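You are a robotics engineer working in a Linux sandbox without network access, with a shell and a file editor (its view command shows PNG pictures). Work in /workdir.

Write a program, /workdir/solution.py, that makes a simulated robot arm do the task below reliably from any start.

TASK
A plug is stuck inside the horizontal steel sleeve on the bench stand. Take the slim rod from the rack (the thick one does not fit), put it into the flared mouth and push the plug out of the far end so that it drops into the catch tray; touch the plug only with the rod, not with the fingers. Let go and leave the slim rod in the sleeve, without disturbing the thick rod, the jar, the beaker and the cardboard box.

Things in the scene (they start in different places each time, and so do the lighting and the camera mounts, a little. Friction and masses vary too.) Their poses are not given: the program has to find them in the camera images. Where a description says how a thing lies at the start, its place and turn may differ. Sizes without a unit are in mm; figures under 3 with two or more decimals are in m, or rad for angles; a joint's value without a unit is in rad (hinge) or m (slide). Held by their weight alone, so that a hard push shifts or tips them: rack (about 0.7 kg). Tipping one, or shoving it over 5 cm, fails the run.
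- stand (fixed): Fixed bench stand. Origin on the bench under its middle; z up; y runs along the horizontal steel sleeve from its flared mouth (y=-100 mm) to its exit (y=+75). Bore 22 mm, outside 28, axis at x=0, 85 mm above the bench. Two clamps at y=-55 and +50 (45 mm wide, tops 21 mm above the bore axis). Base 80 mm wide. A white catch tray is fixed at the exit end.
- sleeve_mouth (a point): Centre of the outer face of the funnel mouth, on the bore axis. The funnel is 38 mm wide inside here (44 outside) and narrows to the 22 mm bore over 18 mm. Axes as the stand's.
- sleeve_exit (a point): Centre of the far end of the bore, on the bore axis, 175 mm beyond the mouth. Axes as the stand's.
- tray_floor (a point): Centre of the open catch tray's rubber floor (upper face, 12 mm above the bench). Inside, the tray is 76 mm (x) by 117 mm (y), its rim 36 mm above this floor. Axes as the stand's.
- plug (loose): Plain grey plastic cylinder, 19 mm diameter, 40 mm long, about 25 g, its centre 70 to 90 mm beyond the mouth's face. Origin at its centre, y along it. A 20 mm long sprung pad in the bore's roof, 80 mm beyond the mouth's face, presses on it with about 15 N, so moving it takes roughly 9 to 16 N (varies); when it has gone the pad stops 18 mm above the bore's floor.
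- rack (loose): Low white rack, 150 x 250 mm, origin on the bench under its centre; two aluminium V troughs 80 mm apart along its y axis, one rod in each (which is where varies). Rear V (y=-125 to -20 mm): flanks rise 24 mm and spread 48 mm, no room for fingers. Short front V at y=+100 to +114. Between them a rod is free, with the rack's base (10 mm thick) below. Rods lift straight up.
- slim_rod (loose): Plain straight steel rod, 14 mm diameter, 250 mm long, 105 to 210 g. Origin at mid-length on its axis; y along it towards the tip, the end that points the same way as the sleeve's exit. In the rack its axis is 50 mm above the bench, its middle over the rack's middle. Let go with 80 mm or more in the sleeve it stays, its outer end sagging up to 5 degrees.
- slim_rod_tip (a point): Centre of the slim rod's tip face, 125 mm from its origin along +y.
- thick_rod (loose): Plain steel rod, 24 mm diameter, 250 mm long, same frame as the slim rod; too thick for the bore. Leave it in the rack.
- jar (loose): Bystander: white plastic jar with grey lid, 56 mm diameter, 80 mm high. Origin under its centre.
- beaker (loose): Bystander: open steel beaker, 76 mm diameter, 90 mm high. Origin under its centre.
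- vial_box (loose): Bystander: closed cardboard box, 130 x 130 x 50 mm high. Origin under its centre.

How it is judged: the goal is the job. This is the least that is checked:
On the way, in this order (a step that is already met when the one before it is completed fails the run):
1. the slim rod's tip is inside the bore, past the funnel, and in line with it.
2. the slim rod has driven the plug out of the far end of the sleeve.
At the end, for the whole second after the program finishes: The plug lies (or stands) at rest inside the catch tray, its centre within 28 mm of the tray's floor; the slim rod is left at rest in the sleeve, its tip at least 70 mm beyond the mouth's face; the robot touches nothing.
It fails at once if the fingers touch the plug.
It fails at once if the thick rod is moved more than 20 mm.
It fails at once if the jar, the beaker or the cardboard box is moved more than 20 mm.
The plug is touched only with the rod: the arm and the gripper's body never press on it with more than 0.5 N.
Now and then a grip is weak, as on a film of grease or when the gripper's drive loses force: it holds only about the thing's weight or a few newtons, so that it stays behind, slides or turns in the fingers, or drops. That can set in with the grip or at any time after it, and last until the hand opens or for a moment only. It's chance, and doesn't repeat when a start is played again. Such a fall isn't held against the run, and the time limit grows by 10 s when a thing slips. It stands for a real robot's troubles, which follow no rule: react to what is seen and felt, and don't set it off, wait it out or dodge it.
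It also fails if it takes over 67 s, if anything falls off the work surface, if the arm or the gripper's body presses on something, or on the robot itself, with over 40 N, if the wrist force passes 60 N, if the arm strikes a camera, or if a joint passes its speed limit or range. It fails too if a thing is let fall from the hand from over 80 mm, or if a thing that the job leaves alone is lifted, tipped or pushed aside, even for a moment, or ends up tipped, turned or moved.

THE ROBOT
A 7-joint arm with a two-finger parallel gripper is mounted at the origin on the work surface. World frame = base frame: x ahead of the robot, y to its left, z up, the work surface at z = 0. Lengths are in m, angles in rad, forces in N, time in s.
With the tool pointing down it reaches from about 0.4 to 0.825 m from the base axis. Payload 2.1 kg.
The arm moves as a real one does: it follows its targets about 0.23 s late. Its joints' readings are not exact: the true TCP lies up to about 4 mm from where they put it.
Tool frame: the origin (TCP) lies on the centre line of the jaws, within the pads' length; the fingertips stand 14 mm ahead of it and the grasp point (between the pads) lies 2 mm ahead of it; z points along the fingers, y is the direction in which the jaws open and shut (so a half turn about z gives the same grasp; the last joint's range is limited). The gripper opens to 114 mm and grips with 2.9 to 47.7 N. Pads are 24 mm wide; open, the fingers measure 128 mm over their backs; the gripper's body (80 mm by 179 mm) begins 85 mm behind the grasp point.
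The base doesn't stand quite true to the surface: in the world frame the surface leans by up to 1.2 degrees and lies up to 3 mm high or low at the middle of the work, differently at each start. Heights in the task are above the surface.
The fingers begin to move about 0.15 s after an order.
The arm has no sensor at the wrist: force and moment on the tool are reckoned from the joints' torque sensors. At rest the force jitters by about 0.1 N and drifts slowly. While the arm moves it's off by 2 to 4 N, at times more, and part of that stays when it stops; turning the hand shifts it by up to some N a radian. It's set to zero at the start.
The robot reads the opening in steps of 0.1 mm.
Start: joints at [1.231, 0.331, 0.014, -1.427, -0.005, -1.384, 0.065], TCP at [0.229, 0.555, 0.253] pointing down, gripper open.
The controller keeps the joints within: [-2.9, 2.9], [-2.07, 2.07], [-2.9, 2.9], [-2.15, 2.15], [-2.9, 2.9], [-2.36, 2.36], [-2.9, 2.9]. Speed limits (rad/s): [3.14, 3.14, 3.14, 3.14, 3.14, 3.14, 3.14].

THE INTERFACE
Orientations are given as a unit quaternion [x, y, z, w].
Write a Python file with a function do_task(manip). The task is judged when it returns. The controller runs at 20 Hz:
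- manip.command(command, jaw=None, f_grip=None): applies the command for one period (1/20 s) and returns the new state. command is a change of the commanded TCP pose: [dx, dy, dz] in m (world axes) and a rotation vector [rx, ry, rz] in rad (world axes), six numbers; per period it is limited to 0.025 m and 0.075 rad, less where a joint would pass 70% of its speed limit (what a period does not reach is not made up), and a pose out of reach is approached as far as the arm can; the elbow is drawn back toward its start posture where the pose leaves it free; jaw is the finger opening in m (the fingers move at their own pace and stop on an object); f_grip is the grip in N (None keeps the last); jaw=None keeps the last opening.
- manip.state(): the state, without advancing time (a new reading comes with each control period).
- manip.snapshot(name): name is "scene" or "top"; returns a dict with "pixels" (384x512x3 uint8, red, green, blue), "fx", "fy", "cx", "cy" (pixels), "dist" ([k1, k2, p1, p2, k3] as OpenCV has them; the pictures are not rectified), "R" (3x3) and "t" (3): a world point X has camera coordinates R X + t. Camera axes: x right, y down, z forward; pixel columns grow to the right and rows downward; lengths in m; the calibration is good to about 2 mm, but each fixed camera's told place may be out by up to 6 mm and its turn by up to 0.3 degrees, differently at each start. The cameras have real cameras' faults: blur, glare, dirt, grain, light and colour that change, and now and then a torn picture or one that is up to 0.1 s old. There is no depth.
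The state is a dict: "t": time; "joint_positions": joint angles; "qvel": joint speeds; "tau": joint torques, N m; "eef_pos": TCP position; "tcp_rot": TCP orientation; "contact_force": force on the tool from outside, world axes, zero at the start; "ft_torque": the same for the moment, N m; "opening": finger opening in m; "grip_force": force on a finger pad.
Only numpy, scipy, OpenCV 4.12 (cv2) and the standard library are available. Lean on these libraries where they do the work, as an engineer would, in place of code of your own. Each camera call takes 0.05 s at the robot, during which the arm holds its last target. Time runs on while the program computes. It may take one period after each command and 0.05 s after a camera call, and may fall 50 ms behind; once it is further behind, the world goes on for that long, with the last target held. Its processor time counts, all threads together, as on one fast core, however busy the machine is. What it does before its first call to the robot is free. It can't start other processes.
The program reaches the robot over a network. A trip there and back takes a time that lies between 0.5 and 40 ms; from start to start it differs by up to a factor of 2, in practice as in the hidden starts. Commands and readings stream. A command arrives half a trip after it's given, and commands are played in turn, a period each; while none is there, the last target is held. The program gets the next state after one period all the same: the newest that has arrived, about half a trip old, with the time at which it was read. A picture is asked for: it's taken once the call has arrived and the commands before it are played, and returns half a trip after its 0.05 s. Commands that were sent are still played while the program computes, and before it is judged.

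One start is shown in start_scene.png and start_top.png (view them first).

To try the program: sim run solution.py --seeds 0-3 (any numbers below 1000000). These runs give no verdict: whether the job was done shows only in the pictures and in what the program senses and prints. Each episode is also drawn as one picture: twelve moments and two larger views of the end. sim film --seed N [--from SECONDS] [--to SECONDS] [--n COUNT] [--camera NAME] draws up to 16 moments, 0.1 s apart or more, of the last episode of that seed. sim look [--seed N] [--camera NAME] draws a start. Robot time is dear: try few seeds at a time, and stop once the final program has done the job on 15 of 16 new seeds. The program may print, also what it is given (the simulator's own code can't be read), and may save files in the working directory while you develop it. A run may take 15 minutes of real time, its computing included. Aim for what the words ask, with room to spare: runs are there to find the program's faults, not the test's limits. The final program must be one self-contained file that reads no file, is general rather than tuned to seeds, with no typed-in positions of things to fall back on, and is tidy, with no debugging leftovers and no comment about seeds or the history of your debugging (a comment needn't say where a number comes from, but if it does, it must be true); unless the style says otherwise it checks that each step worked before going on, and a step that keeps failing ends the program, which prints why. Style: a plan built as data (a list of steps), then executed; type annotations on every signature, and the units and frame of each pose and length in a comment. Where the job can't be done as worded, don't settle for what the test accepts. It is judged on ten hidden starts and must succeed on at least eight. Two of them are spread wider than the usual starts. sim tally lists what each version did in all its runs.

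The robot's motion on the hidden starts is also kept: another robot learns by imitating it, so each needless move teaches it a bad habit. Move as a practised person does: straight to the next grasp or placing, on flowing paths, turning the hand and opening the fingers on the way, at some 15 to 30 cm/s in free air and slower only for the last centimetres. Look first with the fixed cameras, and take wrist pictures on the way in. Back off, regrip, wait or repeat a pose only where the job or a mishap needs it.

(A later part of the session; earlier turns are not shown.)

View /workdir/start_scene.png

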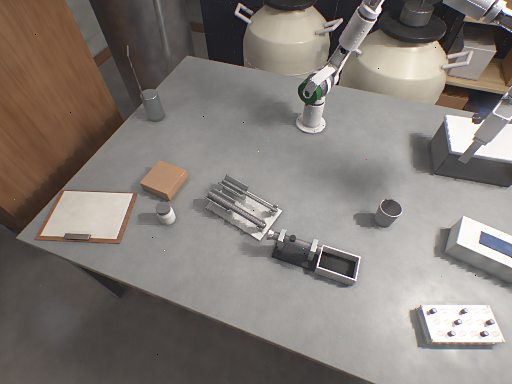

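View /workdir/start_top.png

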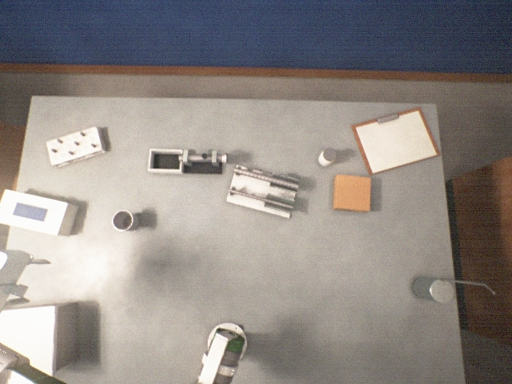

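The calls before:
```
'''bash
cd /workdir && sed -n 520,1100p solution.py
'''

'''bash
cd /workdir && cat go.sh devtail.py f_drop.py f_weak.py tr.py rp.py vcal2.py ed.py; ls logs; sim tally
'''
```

```text
    """
    marks = {"stand": ([(0, -0.08, 0.06), (0, 0.17, 0.04)], 0.45),   # m, own frame; pixels' error
             "rack": ([(0, -0.11, 0.04), (0, 0.11, 0.04)], 0.5),
             "hand": ([(0, 0, 0.16)], 0.3)}
    spreads = np.r_[np.tile([3 * MM] * 3 + [0.15 * DEG] * 3, 2), 2.8 * MM, 0.5 * DEG, 0.5 * DEG]
    rough = np.array([np.mean([(*s.frame[:2, 3], yaw_of(s.frame)) for s in sightings if s.thing == thing], 0)
                      for thing in ("stand", "rack")])
    middle = rough[:, :2].mean(0)

    def unpack(unknowns: Array) -> tuple[Array, Array, list[Array]]:
        *twists, (height, pitch, roll) = np.split(unknowns[:15] * spreads, [6, 12])
        bench = pose(*middle, height, pitch=pitch, roll=roll) @ pose(*-middle)
        stand, rack = (bench @ pose(x, y, yaw=yaw) for x, y, yaw in rough + unknowns[15:].reshape(2, 3) * MM)
        return stand, rack, [rigid(Rotation.from_rotvec(t[3:]), t[:3]) for t in twists]

    def errors(unknowns: Array) -> Array:
        stand, rack, corrections = unpack(unknowns)
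        frames, parts = {"stand": stand, "rack": rack, "hand": hand}, [unknowns[:15]]
        for s in sightings:
            points, error = marks[s.thing]
            true_view = View(s.view.grey, s.view.lens, corrections[s.camera] @ s.view.extrinsic)
            miss = true_view.project(place(frames[s.thing], points)) - s.view.project(place(s.frame, points))
            parts.append(miss.ravel() / error)
        return np.concatenate(parts)

    return unpack(optimize.least_squares(errors, np.zeros(21), loss="huber", f_scale=2, ftol=1e-3).x)


class Relief:
    """World z (m) of the top of the bench, the stand and the rack with its thick rod."""

    CELL = 2 * MM
    CORNER = np.array([0.0, -0.8])  # m, world
    SIZE = np.array([550, 800])     # cells along x and y

    def __init__(self, stand: Array, rack: Array, side: int) -> None:
        xs, ys = (np.arange(n, dtype=np.float32) * self.CELL + start for n, start in zip(self.SIZE, self.CORNER))
        normal = stand[:3, 2]
        self.heights = ((normal @ stand[:3, 3] - normal[0] * xs - normal[1] * ys[:, None]) / normal[2])
        things = ((stand, stand_shape()), (rack, rack_shape(side, with_slim_rod=False)))
        strips = []
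        for frame, shape in things:
            for face in (place(frame, f) for f, up in zip(shape.faces, shape.normals[:, 2]) if up > 0.1):
                count = int(np.ceil(abs(face[1, 2] - face[0, 2]) / (3 * MM)))   # slopes go in steps
                if count <= 1:
                    strips.append(face)
                    continue
                near, far = np.linspace(face[0], face[1], count + 1), np.linspace(face[3], face[2], count + 1)
                strips += list(np.stack([near[:-1], near[1:], far[1:], far[:-1]], axis=1))
        for strip in sorted(strips, key=lambda s: s[:, 2].max()):
            cv2.fillConvexPoly(self.heights, self.cells(strip), float(strip[:, 2].max()))

    def cells(self, points: Array) -> Array:
        return np.clip(np.round((points[..., :2] - self.CORNER) / self.CELL), 0, self.SIZE - 1).astype(np.int32)

    def under(self, points: Array) -> Array:
        """World z (m) of what is under world points (..., 2 or 3; m)."""
        cells = self.cells(points)
        return self.heights[cells[..., 1], cells[..., 0]]

    def lift_for(self, hand: Array, opening: float) -> float:
        """How far (m) to raise the hand so that its fingers can shut from `opening` (m) untouched."""
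        across = np.linspace(ROD_RADIUS, opening / 2 + FINGER_THICKNESS + 2 * MM, 12)
        along = np.linspace(-1, 1, 12) * (FINGER_HALF_WIDTH + 2 * MM)
        tips = place(hand, [(x, y, -FINGERTIP) for x in np.r_[-across, across] for y in along])
        return max(0.0, float((self.under(tips) - tips[:, 2]).max()) + 2 * MM)

    def cleared(self, hand: Array, opening: float) -> Array:
        """The hand pose, raised if need be until the fingertips are clear."""
        return raised(hand, self.lift_for(hand, opening))

    def resting(self, spots: Array) -> Array:
        """Rods (see `rod_ends`) as they would come to rest from (n x 3) world x m, y m and yaw rad."""
        along, slopes = np.linspace(-0.5, 0.5, 26) * ROD_LENGTH, np.linspace(-0.45, 0.45, 47)
        headings = np.c_[-np.sin(spots[:, 2]), np.cos(spots[:, 2])]
        floor = self.under(spots[:, None, :2] + along[:, None] * headings[:, None]) + ROD_RADIUS
        centres = np.array([(floor - slope * along).max(1) for slope in slopes])
        return np.c_[spots[:, :2], centres.min(0), spots[:, 2], np.arctan(slopes[centres.argmin(0)])]


# ---------------------------------------------------------------------------------------------
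# Finding the slim rod and the plug, by what has changed since the start


def silhouette(view: View, points: Array, margin: int) -> Array:
    """Mask of the convex hull of world points (m), grown by `margin` pixels."""
    mask = np.zeros(view.grey.shape, np.uint8)
    cv2.fillConvexPoly(mask, cv2.convexHull(np.round(view.project(points)).astype(np.int32)), 1)
    return cv2.dilate(mask, np.ones((2 * margin + 1,) * 2, np.uint8))


def corners(x: float, y0: float, y1: float, z0: float, z1: float) -> Array:
    """Corners (m) of a box that spans -x to x; the arguments are in mm."""
    return np.array([(a, b, c) for a in (-x, x) for b in (y0, y1) for c in (z0, z1)]) * MM


def without_rod(view: View, rod: Array) -> Array:
    """The picture with the rod at pose `rod` painted out."""
    outline = [(x * MM, y, z * MM) for x, z in circle(0, 0, 7) for y in (-ROD_LENGTH / 2, ROD_LENGTH / 2)]
    mask = silhouette(view, place(rod, outline), 1)
    filled = cv2.inpaint(np.clip(view.grey, 0, 255).astype(np.uint8), mask, 2, cv2.INPAINT_TELEA)
    return np.where(mask, filled, view.grey)


def hidden_by_robot(view: View, hand: Array, opening: float) -> Array:
    """Mask of what the gripper, the wrist and, roughly, the forearm hide."""
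    outward = pose(*hand[:3, 3], yaw=float(np.arctan2(hand[1, 3], hand[0, 3])))
    parts = [place(hand, corners(90, -24, 24, 100, 184)), place(hand, corners(15, -57, 0, 90, 108)),
             place(hand, corners(opening / MM / 2 + 7, -13, 13, -14, 100)),
             place(hand, corners(24, -24, 24, 184, 330)),
             place(outward, np.r_[corners(45, 0, 90, 300, 380), corners(1, 0, 110, 430, 530) - (0.25, 0, 0)])]
    return np.max([silhouette(view, points, 1) for points in parts], 0)


def rod_ends(rods: Array) -> tuple[Array, Array]:
    """Tails and tips (m) of rods given as rows of centre x, y, z (m), yaw and pitch (rad)."""
    yaws, pitches = rods[:, 3], rods[:, 4]
    halves = np.c_[-np.sin(yaws) * np.cos(pitches), np.cos(yaws) * np.cos(pitches), np.sin(pitches)]
    return rods[:, :3] - halves * ROD_LENGTH / 2, rods[:, :3] + halves * ROD_LENGTH / 2


class RodEvidence:
    """Rates guesses at the slim rod's pose.

    Where the rod is, a thin streak differs from the start picture, and looks the same all along.
    """

    PIECES = 50     # in which a rod is judged

    def __init__(self, views: list[View], hand: Array, opening: float, stand: Array) -> None:
        self.views = views
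        self.layers = []    # per view: grey and its thin changes, both in units of noise; visibility
        for view in views:
            grey, backdrop = (cv2.GaussianBlur(picture, (0, 0), 0.7) for picture in (view.grey, view.backdrop))
            ratio = np.clip(128 + 80 * np.log((np.abs(grey) + 5) / (np.abs(backdrop) + 5)), 0, 255)
            shadows = (cv2.medianBlur(ratio.astype(np.uint8), 13).astype(np.float32) - 127.5) / 80
            thin = grey - backdrop * np.exp(shadows)
            noise = 5 + 3 * np.median(np.abs(thin))
            sleeve = silhouette(view, place(stand, corners(16, -100, 75, 69, 101)), 1)
            visible = 1 - (hidden_by_robot(view, hand, opening) | sleeve)
            self.layers.append(np.dstack([grey / noise, thin / noise, visible]))

    def rate(self, rods: Array, frame: Array) -> Array:
        """For rods in `frame` (see `rod_ends`): about the share seen less the share missed (views x n)."""
        along = (np.arange(self.PIECES, dtype=np.float32)[:, None] + 0.5) / self.PIECES
        ratings = []
        for view, layers in zip(self.views, self.layers):
            a, b = (view.project(place(frame, ends)).astype(np.float32)[:, None] for ends in rod_ends(rods))
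            axis = a + (b - a) * along
            across = (b - a)[..., ::-1] * np.float32((1, -1)) / np.linalg.norm(b - a, axis=2, keepdims=True)
            grey, thin, visible = np.moveaxis([cv2.remap(layers, axis + offset * across, None, cv2.INTER_LINEAR)
                                               for offset in (-3.6, -1.3, 0.0, 1.3, 3.6)], -1, 0)
            grey, visible = grey[1:4], visible[2]
            section = (grey * visible).sum(2, keepdims=True) / (visible.sum(1, keepdims=True) + 1e-3)
            unlike = 0.5 * np.abs(grey - section).mean(0)
            changed, beside = np.abs(thin[1:4]).mean(0), np.abs(thin[::4]).mean(0)
            ratings.append((visible * ((changed - unlike - 0.4 * beside) / (changed + unlike + 1) - 0.1)).mean(1))
        return np.array(ratings)

    def near(self, rod: Array, slides: Array, rises: Array, pitches: Array) -> tuple[Array, float, float]:
        """Try all `slides` (m along y), `rises` (m along z) and `pitches` (rad) about the pose `rod`.

        Returns the best pose in that frame, its rating, and its lead over a rod that hasn't moved.
        """
        rods = np.array(np.meshgrid(0, slides, rises, 0, pitches)).reshape(5, -1).T
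        ratings = self.rate(rods, rod).sum(0)
        unmoved = (np.abs(rods[:, 1]) < 7 * MM) & (np.abs(rods[:, 4]) < 3.1 * DEG)
        return pose(*rods[ratings.argmax()]), ratings.max(), ratings.max() - ratings[unmoved].max()

    def search(self, relief: Relief, lost_at: Array, thick: Array) -> tuple[Array, float]:
        """The best-rated pose of a rod that fell from world (x, y) `lost_at` (m), and its rating.

        Rods right along the thick one, which is at pose `thick`, are ruled out.
        """
        def plausible(places: Array) -> Array:
            reach = np.linalg.norm(places, axis=1)
            return (np.linalg.norm(places - lost_at, axis=1) < 0.3) & (reach > 0.33) & (reach < 0.87)

        def rate_both(rods: Array) -> Array:    # a streak in one view alone counts for less
            ratings = self.rate(rods, np.eye(4))
            apart = np.abs(place(linalg.inv(thick), rod_ends(rods))[..., 0]).max(0) > 18 * MM
            return np.where(plausible(rods[:, :2]) & apart, 0.7 * ratings.sum(0) + 0.6 * ratings.min(0), -1)

        # Start from the longest streaks, taken to lie on the bench, the rack's base or its troughs.
        spots = [np.r_[lost_at, 0.0]]
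        for view, layers in zip(self.views, self.layers):
            streaks = np.clip(128 + 40 * layers[..., 1] * layers[..., 2], 0, 255).astype(np.uint8)
            lines = cv2.createLineSegmentDetector().detect(streaks)[0]
            for height in () if lines is None else np.array([7, 17, 45, 70]) * MM:
                ends = cv2.perspectiveTransform(lines.reshape(-1, 2, 2), linalg.inv(view.level(height)))
                ends = ends[plausible(ends.mean(1))]
                for a, b in sorted(ends, key=lambda line: -np.linalg.norm(line[1] - line[0]))[:30]:
                    heading = (b - a) / np.linalg.norm(b - a)
                    spots += [np.r_[(a + b) / 2 + slide * heading, np.arctan2(-heading[0], heading[1])]
                              for slide in np.linspace(-0.1, 0.1, 7)]
        rods = relief.resting(np.array(spots))
        ratings, chance = rate_both(rods), np.random.default_rng(0)
        # Scatter guesses ever more closely about the best ones so far.
        for kept, scatter in ((100, 1.0), (50, 0.8), (25, 0.5), (10, 0.3), (4, 0.2)):
            best = np.argsort(-ratings)[:kept]
            parents = np.repeat(rods[best], 1500 // kept, axis=0)
            across, along, turn = chance.normal(size=(3, len(parents))) * scatter
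            steps = (7 * MM * across + 25j * MM * along) * np.exp(1j * parents[:, 3])
            children = relief.resting(parents[:, [0, 1, 3]] + np.c_[steps.real, steps.imag, 3 * DEG * turn])
            rods, ratings = np.r_[rods[best], children], np.r_[ratings[best], rate_both(children)]
        return pose(*rods[ratings.argmax()]), float(ratings.max())


def plug_in_tray(view: View, stand: Array) -> bool:
    """Whether a plug-sized spot has lit up on the tray's dark floor."""
    floor = np.all([silhouette(view, place(stand, corners(33, 85, 192, z, z)), 0) for z in (17, 48)], 0)
    change = view.grey - view.backdrop
    return bool(cv2.GaussianBlur((change - np.median(change[floor])) * floor, (0, 0), 1.8).max() > PLUG_CONTRAST)


# ---------------------------------------------------------------------------------------------
# Moving


def eased(share: float) -> float:
    """Rises smoothly from 0 to 1 as `share` does."""
    return float(0.5 - 0.5 * np.cos(np.pi * np.clip(share, 0, 1)))


def rounded(points: Array, radius: float) -> Array:
    """The polyline through `points` (m), each corner cut by a parabola from `radius` m before it."""
    curve, u = [points[:1]], np.linspace(0, 1, 20)[:, None]
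    legs = np.linalg.norm(np.diff(points, axis=0), axis=1) + 1e-9
    shares = np.r_[1, np.full(max(len(legs) - 2, 0), 0.5), 1]
    for i in range(1, len(points) - 1):
        a, b = (points[i] + (points[j] - points[i]) * min(radius / legs[k], shares[k])
                for j, k in ((i - 1, i - 1), (i + 1, i)))
        curve.append((1 - u) ** 2 * a + 2 * u * (1 - u) * points[i] + u ** 2 * b)
    return np.vstack(curve + [points[-1:]])


class Arm:
    """Commands hand poses (world) and keeps the latest readings."""

    ACCELERATION, BRAKING = 0.6, 0.35   # m/s^2
    TURN_RATE = 0.6                     # rad/s, on average over a move

    def __init__(self, manip: Any) -> None:
        self.manip = manip
        self.state = manip.state()
        self.target = pose(*START_TCP, yaw=yaw_of(self.hand))
        self.holding = False

    @property
    def hand(self) -> Array:
        return rigid(Rotation.from_quat(self.state["tcp_rot"]) * TOOL_TO_HAND, self.state["eef_pos"])

    @property
    def force(self) -> Array:
        """Force on the hand (N, world)."""
        return np.asarray(self.state["contact_force"])

    @property
    def opening(self) -> float:
        return float(self.state["opening"])

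    def command(self, target: Array, jaw: float | None = None) -> None:
        """Go toward `target` for one period, and notice if a held rod is gone."""
        shift = target[:3, 3] - self.target[:3, 3]
        turn = (turn_of(target) * turn_of(self.target).inv()).as_rotvec()
        shift = shift / max(1.0, np.linalg.norm(shift) / 0.02)
        turn = turn / max(1.0, np.linalg.norm(turn) / 0.06)
        self.state = self.manip.command(np.r_[shift, turn], jaw, GRIP_FORCE)
< truncated lines 269-283 >
...ed, np.sqrt(2 * np.minimum(self.ACCELERATION * run, self.BRAKING * run[::-1])))
        times = np.r_[0, np.cumsum(2 * np.diff(run) / (speeds[1:] + speeds[:-1]))]
        turns = Slerp([0, 1], Rotation.concatenate([turn_of(self.target), turn_of(goal)]))
        angle = (turns(1) * turns(0).inv()).magnitude()
        turn_from = np.interp(min(straight, 0.7 * arc[-1]), run, times) / times[-1]
        count = int(np.ceil(max(times[-1], angle / self.TURN_RATE / (1 - turn_from)) / PERIOD))
        idle = self.force
        for share in np.arange(1, count + 1) / count:
            done = np.interp(share * times[-1], times, run)
            point = [np.interp(done, arc, coordinate) for coordinate in curve.T]
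            self.command(rigid(turns(eased((share - turn_from) / (1 - turn_from))), point), jaw)
            if np.linalg.norm(self.force - idle) > guard:
                self.command(self.hand)
                return

    def settle(self, tolerance: float) -> None:
        """Let the lagging arm come within `tolerance` (m) of its target, or as near as it gets."""
        for _ in range(12):
            if np.linalg.norm(self.hand[:3, 3] - self.target[:3, 3]) < tolerance:
                return
            self.command(self.target)

    def shut(self) -> float:
        """Close the fingers; returns the opening (m) at which they stop."""
        for period in range(30):
            before = self.opening
            self.command(self.target, 0.0)
            if period > 3 and abs(self.opening - before) < 0.3 * MM:
                break
        return self.opening

    def let_go(self, jaw: float) -> None:
        """Start opening to `jaw` (m), and return once the fingers are off the rod."""
        self.holding = False
        for _ in range(20):
            self.command(self.target, jaw)
            if self.opening > 2 * ROD_RADIUS + 2 * MM:
                return


# ---------------------------------------------------------------------------------------------
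# The steps


@dataclass
class Job:
    """The robot, and what is known of the scene."""

    arm: Arm
    cameras: Cameras
    stage: Stage = Stage.UNSEEN
    failures: Counter[str] = field(default_factory=Counter)
    sightings: list[Sighting] = field(default_factory=list)
    calibrated: bool = False
    stand: Array = field(init=False)    # pose
    rack: Array = field(init=False)     # pose
    side: int = field(init=False)       # sign of the slim rod's x in the rack frame
    relief: Relief = field(init=False)
    rod: Array | None = None            # pose where it fell; None while it's taken to be in its trough
    hold: Array = field(init=False)     # pose of the hand in the rod frame
    depth: float = 0.0                  # m, of the rod's tip at the end of the last push
    lost_at: Array = field(init=False)  # m, world (x, y) of the hand when it last missed the rod

    def set_scene(self, stand: Array, rack: Array, side: int) -> None:
        self.stand, self.rack, self.side = stand, rack, side
        self.relief = Relief(stand, rack, side)
        self.cameras.backdrops = [without_rod(s.view, self.trough(s.frame))
                                  for s in self.sightings if s.thing == "rack"]

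    def trough(self, rack: Array) -> Array:
        """Pose of the slim rod in a rack at pose `rack`."""
        return rack @ pose(self.side * TROUGH_X, 0, TROUGH_Z)

    def held_rod(self, hand: Array) -> Array:
        """Pose of the rod with the hand at `hand`, unless it has slipped."""
        return hand @ linalg.inv(self.hold)

    def depth_of(self, rod: Array) -> float:
        """Depth (m) of the tip of a rod at pose `rod`."""
        return float(place(linalg.inv(self.stand) @ rod, (0, ROD_LENGTH / 2, 0))[1] - MOUTH_Y)

    def hand_for(self, depth: float, attitude: Attitude) -> Array:
        """Hand pose that puts the held rod's tip `depth` m deep."""
        return self.stand @ in_sleeve(depth, attitude) @ self.hold

    def deepest(self) -> float:
        """Depth (m) that the present grip can reach."""
        return ROD_LENGTH / 2 - self.hold[1, 3] - FINGER_HALF_WIDTH - FUNNEL_GAP

    def sagging(self, depth: float) -> Array:
        """Pose of the rod let go at `depth` (m); its tail may come down on the rack or the bench."""
        levers = np.linspace(THROAT + 20 * MM, THROAT + ROD_LENGTH - depth, 30)
        underside = place(self.stand, [(0, MOUTH_Y + THROAT - s, BORE_Z - PLAY - ROD_RADIUS) for s in levers])
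        room = np.min((underside[:, 2] - self.relief.under(underside)) / levers)
        return self.stand @ in_sleeve(depth, (float(np.clip(room, 0, sag_at(depth))), -PLAY))

    def evidence(self, views: list[View]) -> RodEvidence:
        return RodEvidence(views, self.arm.hand, self.arm.opening, self.stand)


def survey(job: Job) -> None:
    """Find rack and stand, and which trough the slim rod is in."""
    views = job.cameras.look(3)
    rough_rack = search_bench(views, RACK_SKETCH)
    rough_stand = search_bench(views, STAND_SKETCH, avoid=rough_rack[:2])
    racks = {side: fit_on_bench(views, rack_shape(side), rough_rack) for side in (-1, 1)}
    side = min(racks, key=lambda s: racks[s][1])
    found = {"stand": fit_on_bench(views, stand_shape(), rough_stand)[0], "rack": racks[side][0]}
    for thing, (a, b) in found.items():
        if np.linalg.norm(a[:3, 3] - b[:3, 3]) > 30 * MM or abs(yaw_of(a) - yaw_of(b)) > 6 * DEG:
            raise Mishap(f"the cameras disagree about the {thing}", Stage.UNSEEN)
    job.sightings = [Sighting(i, views[i], thing, frame)
                     for thing, frames in found.items() for i, frame in enumerate(frames)]
    stand, rack, _ = reconcile(job.sightings)
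    job.set_scene(stand, rack, side)


def stage_at(depth: float) -> Stage:
    """The stage of a rod that is `depth` m deep, with the plug not yet out."""
    return Stage.SHALLOW if depth < STAY_DEPTH else Stage.SEATED


def grasp_on(job: Job, rod: Array, places: Array, over_rod: float, jaw: float) -> Array:
    """Hand pose at the first of `places` (m, rod y) where the fingertips get down to the rod's axis.

    The TCP is `over_rod` m above the axis, or more if something is under the fingers.
    """
    hands = [rod @ pose(0, y, over_rod) for y in places]
    lifts = np.array([job.relief.lift_for(hand, jaw) for hand in hands])
    best = np.argmin(np.maximum(lifts, FINGERTIP - over_rod + 2.5 * MM))
    return raised(hands[best], lifts[best])


def plan_grasp(job: Job) -> tuple[Array, Array, float]:
    """Pose of the loose rod, pose of the hand that takes it, and the opening (m) to come with."""
    rod = job.trough(job.rack) if job.rod is None else job.rod
    # The rod is round, so the hand may lean about it to keep the wrist within reach.
    distance = np.linalg.norm(rod[:2, 3])
    lean = (np.clip(distance, *WRIST_REACH) - distance) / WRIST_HEIGHT * (rod[:2, 0] @ rod[:2, 3]) / distance
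    rod = rod @ pose(roll=float(lean))
    if job.rod is None:
        return rod, rod @ pose(0, MIDDLE_GRIP, TCP_OVER_ROD), WIDE_JAW
    places = MIDDLE_GRIP + np.array(sorted(range(-80, 41, 5), key=abs)) * MM
    jaws = (WIDE_JAW, NARROW_JAW)
    hands = [grasp_on(job, rod, places, TCP_OVER_ROD, jaw) for jaw in jaws]
    heights = [place(linalg.inv(rod), hand[:3, 3])[2] for hand in hands]
    choice = int(heights[1] < heights[0] - 2 * MM)
    if heights[choice] > FINGERTIP + 4 * MM:
        raise Mishap("the rod lies where the fingers have no room", Stage.LOST)
    half_turn = np.pi if yaw_of(rod) > 65 * DEG else 0.0    # spares the last joint's range
    return rod, hands[choice] @ pose(yaw=half_turn), jaws[choice]


def reach(job: Job) -> None:
    """Sweep over the bench to just above the rod, setting the fingers on the way."""
    _, hand, jaw = plan_grasp(job)
    goal = raised(hand, HOVER)
    height = np.clip(job.arm.target[2, 3], goal[2, 3], TRAVEL_HEIGHT)
    job.arm.move(goal, FREE_SPEED, [np.r_[goal[:2, 3], height]], radius=0.14, jaw=jaw)
    job.arm.settle(3 * MM)
    if np.linalg.norm(job.arm.hand[:3, 3] - goal[:3, 3]) > 10 * MM:
        job.arm.target = job.arm.hand   # the controller stops its own target at the edge of reach
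        raise Mishap("the arm can't get above the rod", Stage.LOST)


def calibrate(job: Job) -> None:
    """See the hand in both cameras, once, to learn where things are in the arm's own terms."""
    if job.calibrated:
        return
    views = job.cameras.look()
    job.arm.command(job.arm.target)
    hand = job.arm.hand
    sightings, doubt = list(job.sightings), 12 * MM
    stand, rack, corrections = reconcile(sightings)
    for i in (SCENE, TOP):      # the clearer view first: it narrows the search in the other
        extrinsic = views[i].extrinsic
        expected = linalg.inv(extrinsic) @ corrections[i] @ extrinsic @ hand
        seen = fit_hand(views[i], expected, job.arm.opening, doubt)
        if seen is not None:
            sightings.append(Sighting(i, views[i], "hand", seen))
            stand, rack, corrections = reconcile(sightings, hand)
            doubt = 6 * MM
    if len(sightings) == len(job.sightings):
        print("neither camera makes out the hand: going by their told poses")
    job.cameras.corrections = corrections
    job.set_scene(stand, rack, job.side)
    job.calibrated = True


def take_hold(job: Job, rod: Array) -> None:
    """Shut the fingers on the rod that is at pose `rod`."""
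    if job.arm.shut() < ROD_RADIUS:
        raise Mishap("the fingers closed on nothing", Stage.LOST)
    job.arm.holding = True
    job.hold = linalg.inv(rod) @ job.arm.target


def grasp(job: Job) -> None:
    """Come down on the loose rod and grip it."""
    arm = job.arm
    rod, goal, jaw = plan_grasp(job)
    arm.move(goal, NEAR_SPEED, [goal[:3, 3] + HOVER / 2 * UP], jaw=jaw, guard=9.0)
    arm.settle(6 * MM)
    take_hold(job, rod)
    if arm.opening > 3 * ROD_RADIUS:
        arm.holding = False
        arm.move(raised(arm.target, 1 * MM), NEAR_SPEED / 20, jaw=WIDE_JAW)
        arm.move(raised(arm.target, HOVER), NEAR_SPEED)
        if job.rod is None:
            job.set_scene(job.stand, job.rack, -job.side)
        raise Mishap("this is the thick rod", Stage.LOOSE if job.rod is None else Stage.LOST)


def carry(job: Job) -> None:
    """Lift the rod and bring its tip before the mouth, over the stand if that is in the way."""
    arm = job.arm
    goal = job.hand_for(AIM_DEPTH, NOSE_DOWN)
    go_over = job.rod is not None or job.depth_of(job.held_rod(arm.target)) > AIM_DEPTH + 10 * MM
    height = job.stand[2, 3] + (0.14 if go_over else 0.105)
    via = [np.r_[frame[:2, 3], height] for frame in ((arm.target, goal) if go_over else (arm.target,))]
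    clear_of_rack = job.stand[2, 3] + 0.09 - arm.target[2, 3]
    arm.move(goal, CARRY_SPEED, via, radius=0.05 if go_over else 0.025, straight=clear_of_rack)
    arm.settle(5 * MM)
    if np.linalg.norm(arm.hand[:3, 3] - goal[:3, 3]) > 15 * MM:
        raise Mishap("the rod caught on something on the way", Stage.GRASPED)


def aim(job: Job) -> None:
    """See whether the rod has slid or turned in the fingers, and if so line it up anew."""
    arm = job.arm
    evidence = job.evidence(job.cameras.look())
    shift, rating, lead = evidence.near(job.held_rod(arm.hand), np.arange(-36, 37, 4) * MM,
                                        np.array([-4, 0, 4]) * MM, np.arange(-30, 31, 2) * DEG)
    if rating > ROD_SEEN and lead > (0.02 if job.failures else 0.06):
        print(f"the rod has slid {shift[1, 3] / MM:.0f} mm and turned {shift[2, 1] / DEG:.0f} degrees in the fingers")
        job.hold = linalg.inv(shift) @ job.hold
        arm.move(job.hand_for(AIM_DEPTH, NOSE_DOWN), NEAR_SPEED)
        arm.settle(5 * MM)


def push(job: Job, goal: float, attitude: Attitude) -> bool:
    """Push the held rod `goal` m deep, easing it into `attitude`; True if the plug resisted unbroken.

    The arm is soft, so its target has to run ahead of it: the push goes by where the hand is.
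    """
    arm, axes = job.arm, job.stand[:3, :3]
    first = ordered = job.depth_of(job.held_rod(arm.target))
    askew = linalg.inv(job.hand_for(first, attitude)) @ arm.target
    idle, speed, give, resistances = arm.force, 0.0, np.zeros(3), [0.0]
    while (depth := job.depth_of(job.held_rod(arm.hand))) < goal - 5 * MM:
        job.depth, force = depth, (arm.force - idle) @ axes
        resistances.append(-force[1])
        if -force[1] > (7.0 if depth < NEAREST_PLUG - 12 * MM else 26.0) or ordered > goal + 80 * MM:
            seated = job.stage is Stage.SEATED
            arm.move(job.hand_for(depth if seated else AIM_DEPTH, attitude), NEAR_SPEED, guard=40.0)
            raise Mishap(f"the rod is blocked by {-force[1]:.0f} N, {depth / MM:.0f} mm deep",
                         Stage.SEATED if seated else Stage.AT_MOUTH)
        speed = min(speed + arm.ACCELERATION * PERIOD, float(np.clip(2 * (goal - depth), 0.025, 0.07)))
        ordered += speed * PERIOD
        give += (force - np.clip(force, -4, 4)) * (1, 0, 1) * 0.8 * MM * PERIOD     # yield sideways
        left = 1 - eased((ordered - first) / (25 * MM))
        rest = rigid(Rotation.from_rotvec(left * turn_of(askew).as_rotvec()), left * askew[:3, 3])
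        arm.command(pose(*(axes @ give)) @ job.hand_for(ordered, attitude) @ rest)
    felt = np.array(resistances)
    return bool(felt.max() > 4.5 and felt[np.argmax(felt > 4.5):].min() > 3.0)


def lay_down(job: Job, depth: float, attitude: Attitude) -> None:
    """Take the load off the rod at once, `depth` m deep in `attitude`, and lower it onto the bore."""
    job.arm.command(job.hand_for(depth, attitude))
    job.arm.move(job.relief.cleared(job.hand_for(depth, LAID_DOWN), NARROW_JAW), NEAR_SPEED)


def gauge_depth(job: Job, views: list[View], most_slip: float, margin: float) -> None:
    """Note the rod's depth: by the hand, unless its tail is seen up to `most_slip` m further back."""
    job.arm.command(job.arm.target)
    rod = job.held_rod(job.arm.hand)
    slip, _, lead = job.evidence(views).near(rod, np.arange(6 * MM, -most_slip, -2 * MM),
                                             np.array([-3, 0]) * MM, np.arange(-3, 3.1, 1.5) * DEG)
    job.depth = job.depth_of(rod)
    if lead > margin:
        print(f"the rod has slid back {-slip[1, 3] / MM:.0f} mm in the fingers")
        job.depth += slip[1, 3]
        job.hold = pose(y=-slip[1, 3]) @ job.hold


def seat(job: Job) -> None:
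    """Push the rod in until it will stay by itself."""
    goal = min(SEAT_DEPTH, job.deepest())
    resisted = push(job, goal, NOSE_DOWN)
    lay_down(job, goal - 2 * MM, NOSE_DOWN)
    gauge_depth(job, job.cameras.look(), goal - NEAREST_PLUG + 6 * MM, 0.025 if resisted else 0.005)
    if job.depth < STAY_DEPTH:
        raise Mishap(f"the rod is only {job.depth / MM:.0f} mm deep", Stage.SHALLOW)


def grip_in_sleeve(job: Job, furthest: float, over_rod: float) -> None:
    """Let go, and grip the sagging rod at `furthest` (m, rod y) or as near that as there is room.
```

```text
#!/bin/bash
# go.sh seeds [faultfile] [prefix]
cd /workdir; cat solution.py devtail.py $2 > dev.py; sim run dev.py --seeds $1 > log.txt; P=${3:-r} python3 - <<'X'
import re,os
t=open('/workdir/log.txt').read()
for s,n in re.findall(r'seed (\d+):.*?NAME (\w+)',t,re.S): os.rename(f'/workdir/logs/t{n}.pkl',f'/workdir/logs/{os.environ["P"]}{int(s):03d}.pkl')
print(re.sub(r'.*NAME.*\n|  printed:\n|\(forces smoothed.*?\)','',t))
X

# ---- development wrapper
import pickle as _pk, uuid as _uuid, sys as _sys
_real_do_task=do_task
_FAULT=None
class _Proxy:
    def __init__(s,m): s.m=m; s.log=[]; s.shots=[]; s.job=None; s.fs={}
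    def _where(s):
        f=_sys._getframe(2); tag=None
        while f:
            j=f.f_locals.get('job')
            if j is not None and f.f_code.co_name not in('do_task','execute'): tag=f.f_code.co_name; s.job=j
            f=f.f_back
        return tag
    def state(s): return s.m.state()
    def command(s,c,jaw=None,f_grip=None):
        tag=s._where()
        if _FAULT: c,jaw,f_grip=_FAULT(s,tag,c,jaw,f_grip)
        st=s.m.command(c,jaw,f_grip); s.log.append((tag,s.job.arm.target.copy(),jaw,st)); return st
    def snapshot(s,n):
        tag=s._where(); p=s.m.snapshot(n); j=s.job
        s.shots.append((tag,n,p,s.m.state(),{k:getattr(j,k,None) for k in('stand','rack','side','rod','hold','depth')},list(j.cameras.corrections))); return p
def do_task(manip):
    p=_Proxy(manip)
    try: _real_do_task(p)
    except Exception as e:
        import traceback; print(traceback.format_exc()[-900:])
    n=_uuid.uuid4().hex[:6]; _pk.dump((p.log,p.shots),open('/workdir/logs/t%s.pkl'%n,'wb')); print('NAME',n)
import os as _os
def _FAULT(p,tag,c,jaw,f):
    # opens the fingers for a moment once, a chosen number of periods into a step
    if tag==_TAG:
        n=p.fs['n']=p.fs.get('n',0)+1
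        if _AT<=n<_AT+5: return c,.022,f
        if n==_AT+5: return c,0.,f
    return c,jaw,f
def _FAULT(p,tag,c,jaw,f):
    # weakest grip from the start of a step until the hand next opens
    if tag==_TAG and not p.fs.get('over'): p.fs['on']=True
    if p.fs.get('on') and jaw: p.fs['on']=False; p.fs['over']=True
    return c,jaw,(2.9 if p.fs.get('on') else f)
import pickle,sys
from solution import *
np.set_printoptions(linewidth=200,suppress=True,precision=1)
log,shots=pickle.load(open('logs/%s.pkl'%sys.argv[1],'rb')); S=linalg.inv(shots[-1][4]['stand']); k=int(sys.argv[2]); only=sys.argv[3:]
for i,(tag,T,jaw,st) in enumerate(log):
    if (i%k==0 or tag!=log[i-1][0]) and (not only or tag in only):
        H=S@rigid(Rotation.from_quat(st['tcp_rot'])*TOOL_TO_HAND,st['eef_pos'])
        print('%-9s %.2f'%(tag,st['t']),'cmd',(S@T)[:3,3]*1e3,'at',H[:3,3]*1e3,turn_of(H).as_euler('ZXY',True),'F',S[:3,:3]@st['contact_force'],'%.1f %.0f'%(st['opening']*1e3,st['grip_force']))
import pickle,sys,itertools,time
from solution import *
np.set_printoptions(linewidth=220,suppress=True,precision=1)
class Fake:
    def __init__(s,items): s.it=list(items); s.st=items[-1][3]
    def state(s): return s.st
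    def snapshot(s,n): return s.it.pop(0)[2]
def looks(name):
    """yields tag, views, arm, info"""
    log,shots=pickle.load(open('logs/%s.pkl'%name,'rb')); back=None
    groups=[list(g) for _,g in itertools.groupby(shots,key=lambda s:(s[0],sum(l[3]['t']<s[3]['t']-.01 for l in log)))]
    info=[g for g in groups if g[0][0] not in('survey','calibrate')][0][0]
    for g in groups:
        m=Fake(g); c=Cameras(m); c.corrections=g[0][5]
        if back is None:
            c.corrections=info[5]; V=c.look(len(g)//2); j=info[4]
            back=[without_rod(v,j['rack']@pose(j['side']*TROUGH_X,0,TROUGH_Z)) for v in V]; continue
        c.backdrops=back
        yield g[0][0],c.look(len(g)//2),Arm(m),g[0][4]
def evimg(ev,centre,lines=(),k=3,w=75,h=45):
    o=[]
    for v,lay in zip(ev.views,ev.layers):
        ch,vis=lay[...,1],lay[...,2]
        u,t=v.project(centre).astype(int); sl=np.s_[t-h:t+h,u-w:u+w]
        a=np.dstack([v.grey[sl]]*3); b=np.dstack([128+ch[sl]*50]*3); b[...,2]+=40*(1-vis[sl])
        for im in(a,b):
            im=cv2.resize(im.clip(0,255).astype(np.uint8),None,fx=k,fy=k,interpolation=cv2.INTER_CUBIC)
            for T,col in lines:
                for p in ((v.project(place(T,[(0,y,0) for y in(-.125,-.06,0,.06,.125)]))-[u-w,t-h]+.5)*k-.5).round().astype(int): cv2.circle(im,p,2,col,-1)
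            o.append(im)
    return np.hstack(o)
from rp import *
from multiprocessing import Pool
import solution
def one(name):
    log,shots=pickle.load(open('logs/%s.pkl'%name,'rb'))
    m=Fake([s for s in shots if s[0]=='survey']); job=Job(Arm(m),Cameras(m)); survey(job); s0=job.stand
    m.it=[s for s in shots if s[0]=='calibrate']; m.st=[l for l in log if l[0]=='calibrate'][0][3]; m.command=lambda *a:m.st
    o=[name]; f0=solution.fit_hand
    def f(v,h,op,d):
        r=f0(v,h,op,d); o.append('None' if r is None else str(v.extrinsic[:2,:3]@(r[:3,3]-h[:3,3])*1e3)); return r
    solution.fit_hand=f; t=time.time(); calibrate(job); solution.fit_hand=f0
    return ' '.join(o)+' moved %s %.2fs'%((job.stand-s0)[:3,3]*1e3,time.time()-t)
with Pool(4) as p: print(*p.map(one,sys.argv[1:]),sep='\n')
s=open('/workdir/solution.py').read()
def rep(a,b):
    global s
    assert s.count(a)==1,(s.count(a),a)
    s=s.replace(a,b)
def between(a,b,new):
    global s
    i=s.index(a); j=s.index(b,i) if b else len(s); s=s[:i]+new+s[j:]
def save(): open('/workdir/solution.py','w').write(s)
a015.pkl
b016.pkl
b017.pkl
c000.pkl
c020.pkl
c022.pkl
cal.pkl
d018.pkl
d023.pkl
e021.pkl
e_0.665.pkl
r005.pkl
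r006.pkl
r007.pkl
r008.pkl
r009.pkl
r010.pkl
r011.pkl
r012.pkl
r013.pkl
r014.pkl
versions 1-3: 25 runs
version 4, calrun.py: 1 runs, on seeds 22; peak wrist force 1 N, highest fall 0 mm, largest shift of a thing to be left alone 0 mm
version 5, dev.py: 4 runs, on seeds 5-8; peak wrist force 9 N, highest fall 35 mm, largest shift of a thing to be left alone 3 mm
version 6, dev.py: 6 runs, on seeds 9-14; peak wrist force 8 N, highest fall 34 mm, largest shift of a thing to be left alone 2 mm
version 7, dev.py: 1 runs, on seeds 15; peak wrist force 4 N, highest fall 0 mm, largest shift of a thing to be left alone 1 mm
version 8, dev.py: 2 runs, on seeds 16-17; peak wrist force 8 N, highest fall 32 mm, largest shift of a thing to be left alone 1 mm
version 9, dev.py: 2 runs, on seeds 20,22; peak wrist force 8 N, highest fall 98 mm, largest shift of a thing to be left alone 1 mm
version 10, dev.py: 1 runs, on seeds 15; peak wrist force 7 N, highest fall 34 mm, largest shift of a thing to be left alone 3 mm
version 11, dev.py: 1 runs, on seeds 16; peak wrist force 22 N, highest fall 32 mm, largest shift of a thing to be left alone 2 mm
version 12, dev.py: 1 runs, on seeds 22; peak wrist force 10 N, highest fall 80 mm, largest shift of a thing to be left alone 0 mm
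version 13, dev.py: 1 runs, on seeds 0; peak wrist force 7 N, highest fall 60 mm, largest shift of a thing to be left alone 1 mm
version 14, dev.py: 2 runs, on seeds 18,23; peak wrist force 9 N, highest fall 28 mm, largest shift of a thing to be left alone 3 mm
version 15, dev.py: 1 runs, on seeds 21; peak wrist force 11 N, highest fall 0 mm, largest shift of a thing to be left alone 9 mm
The program as it stands hasn't run.
```

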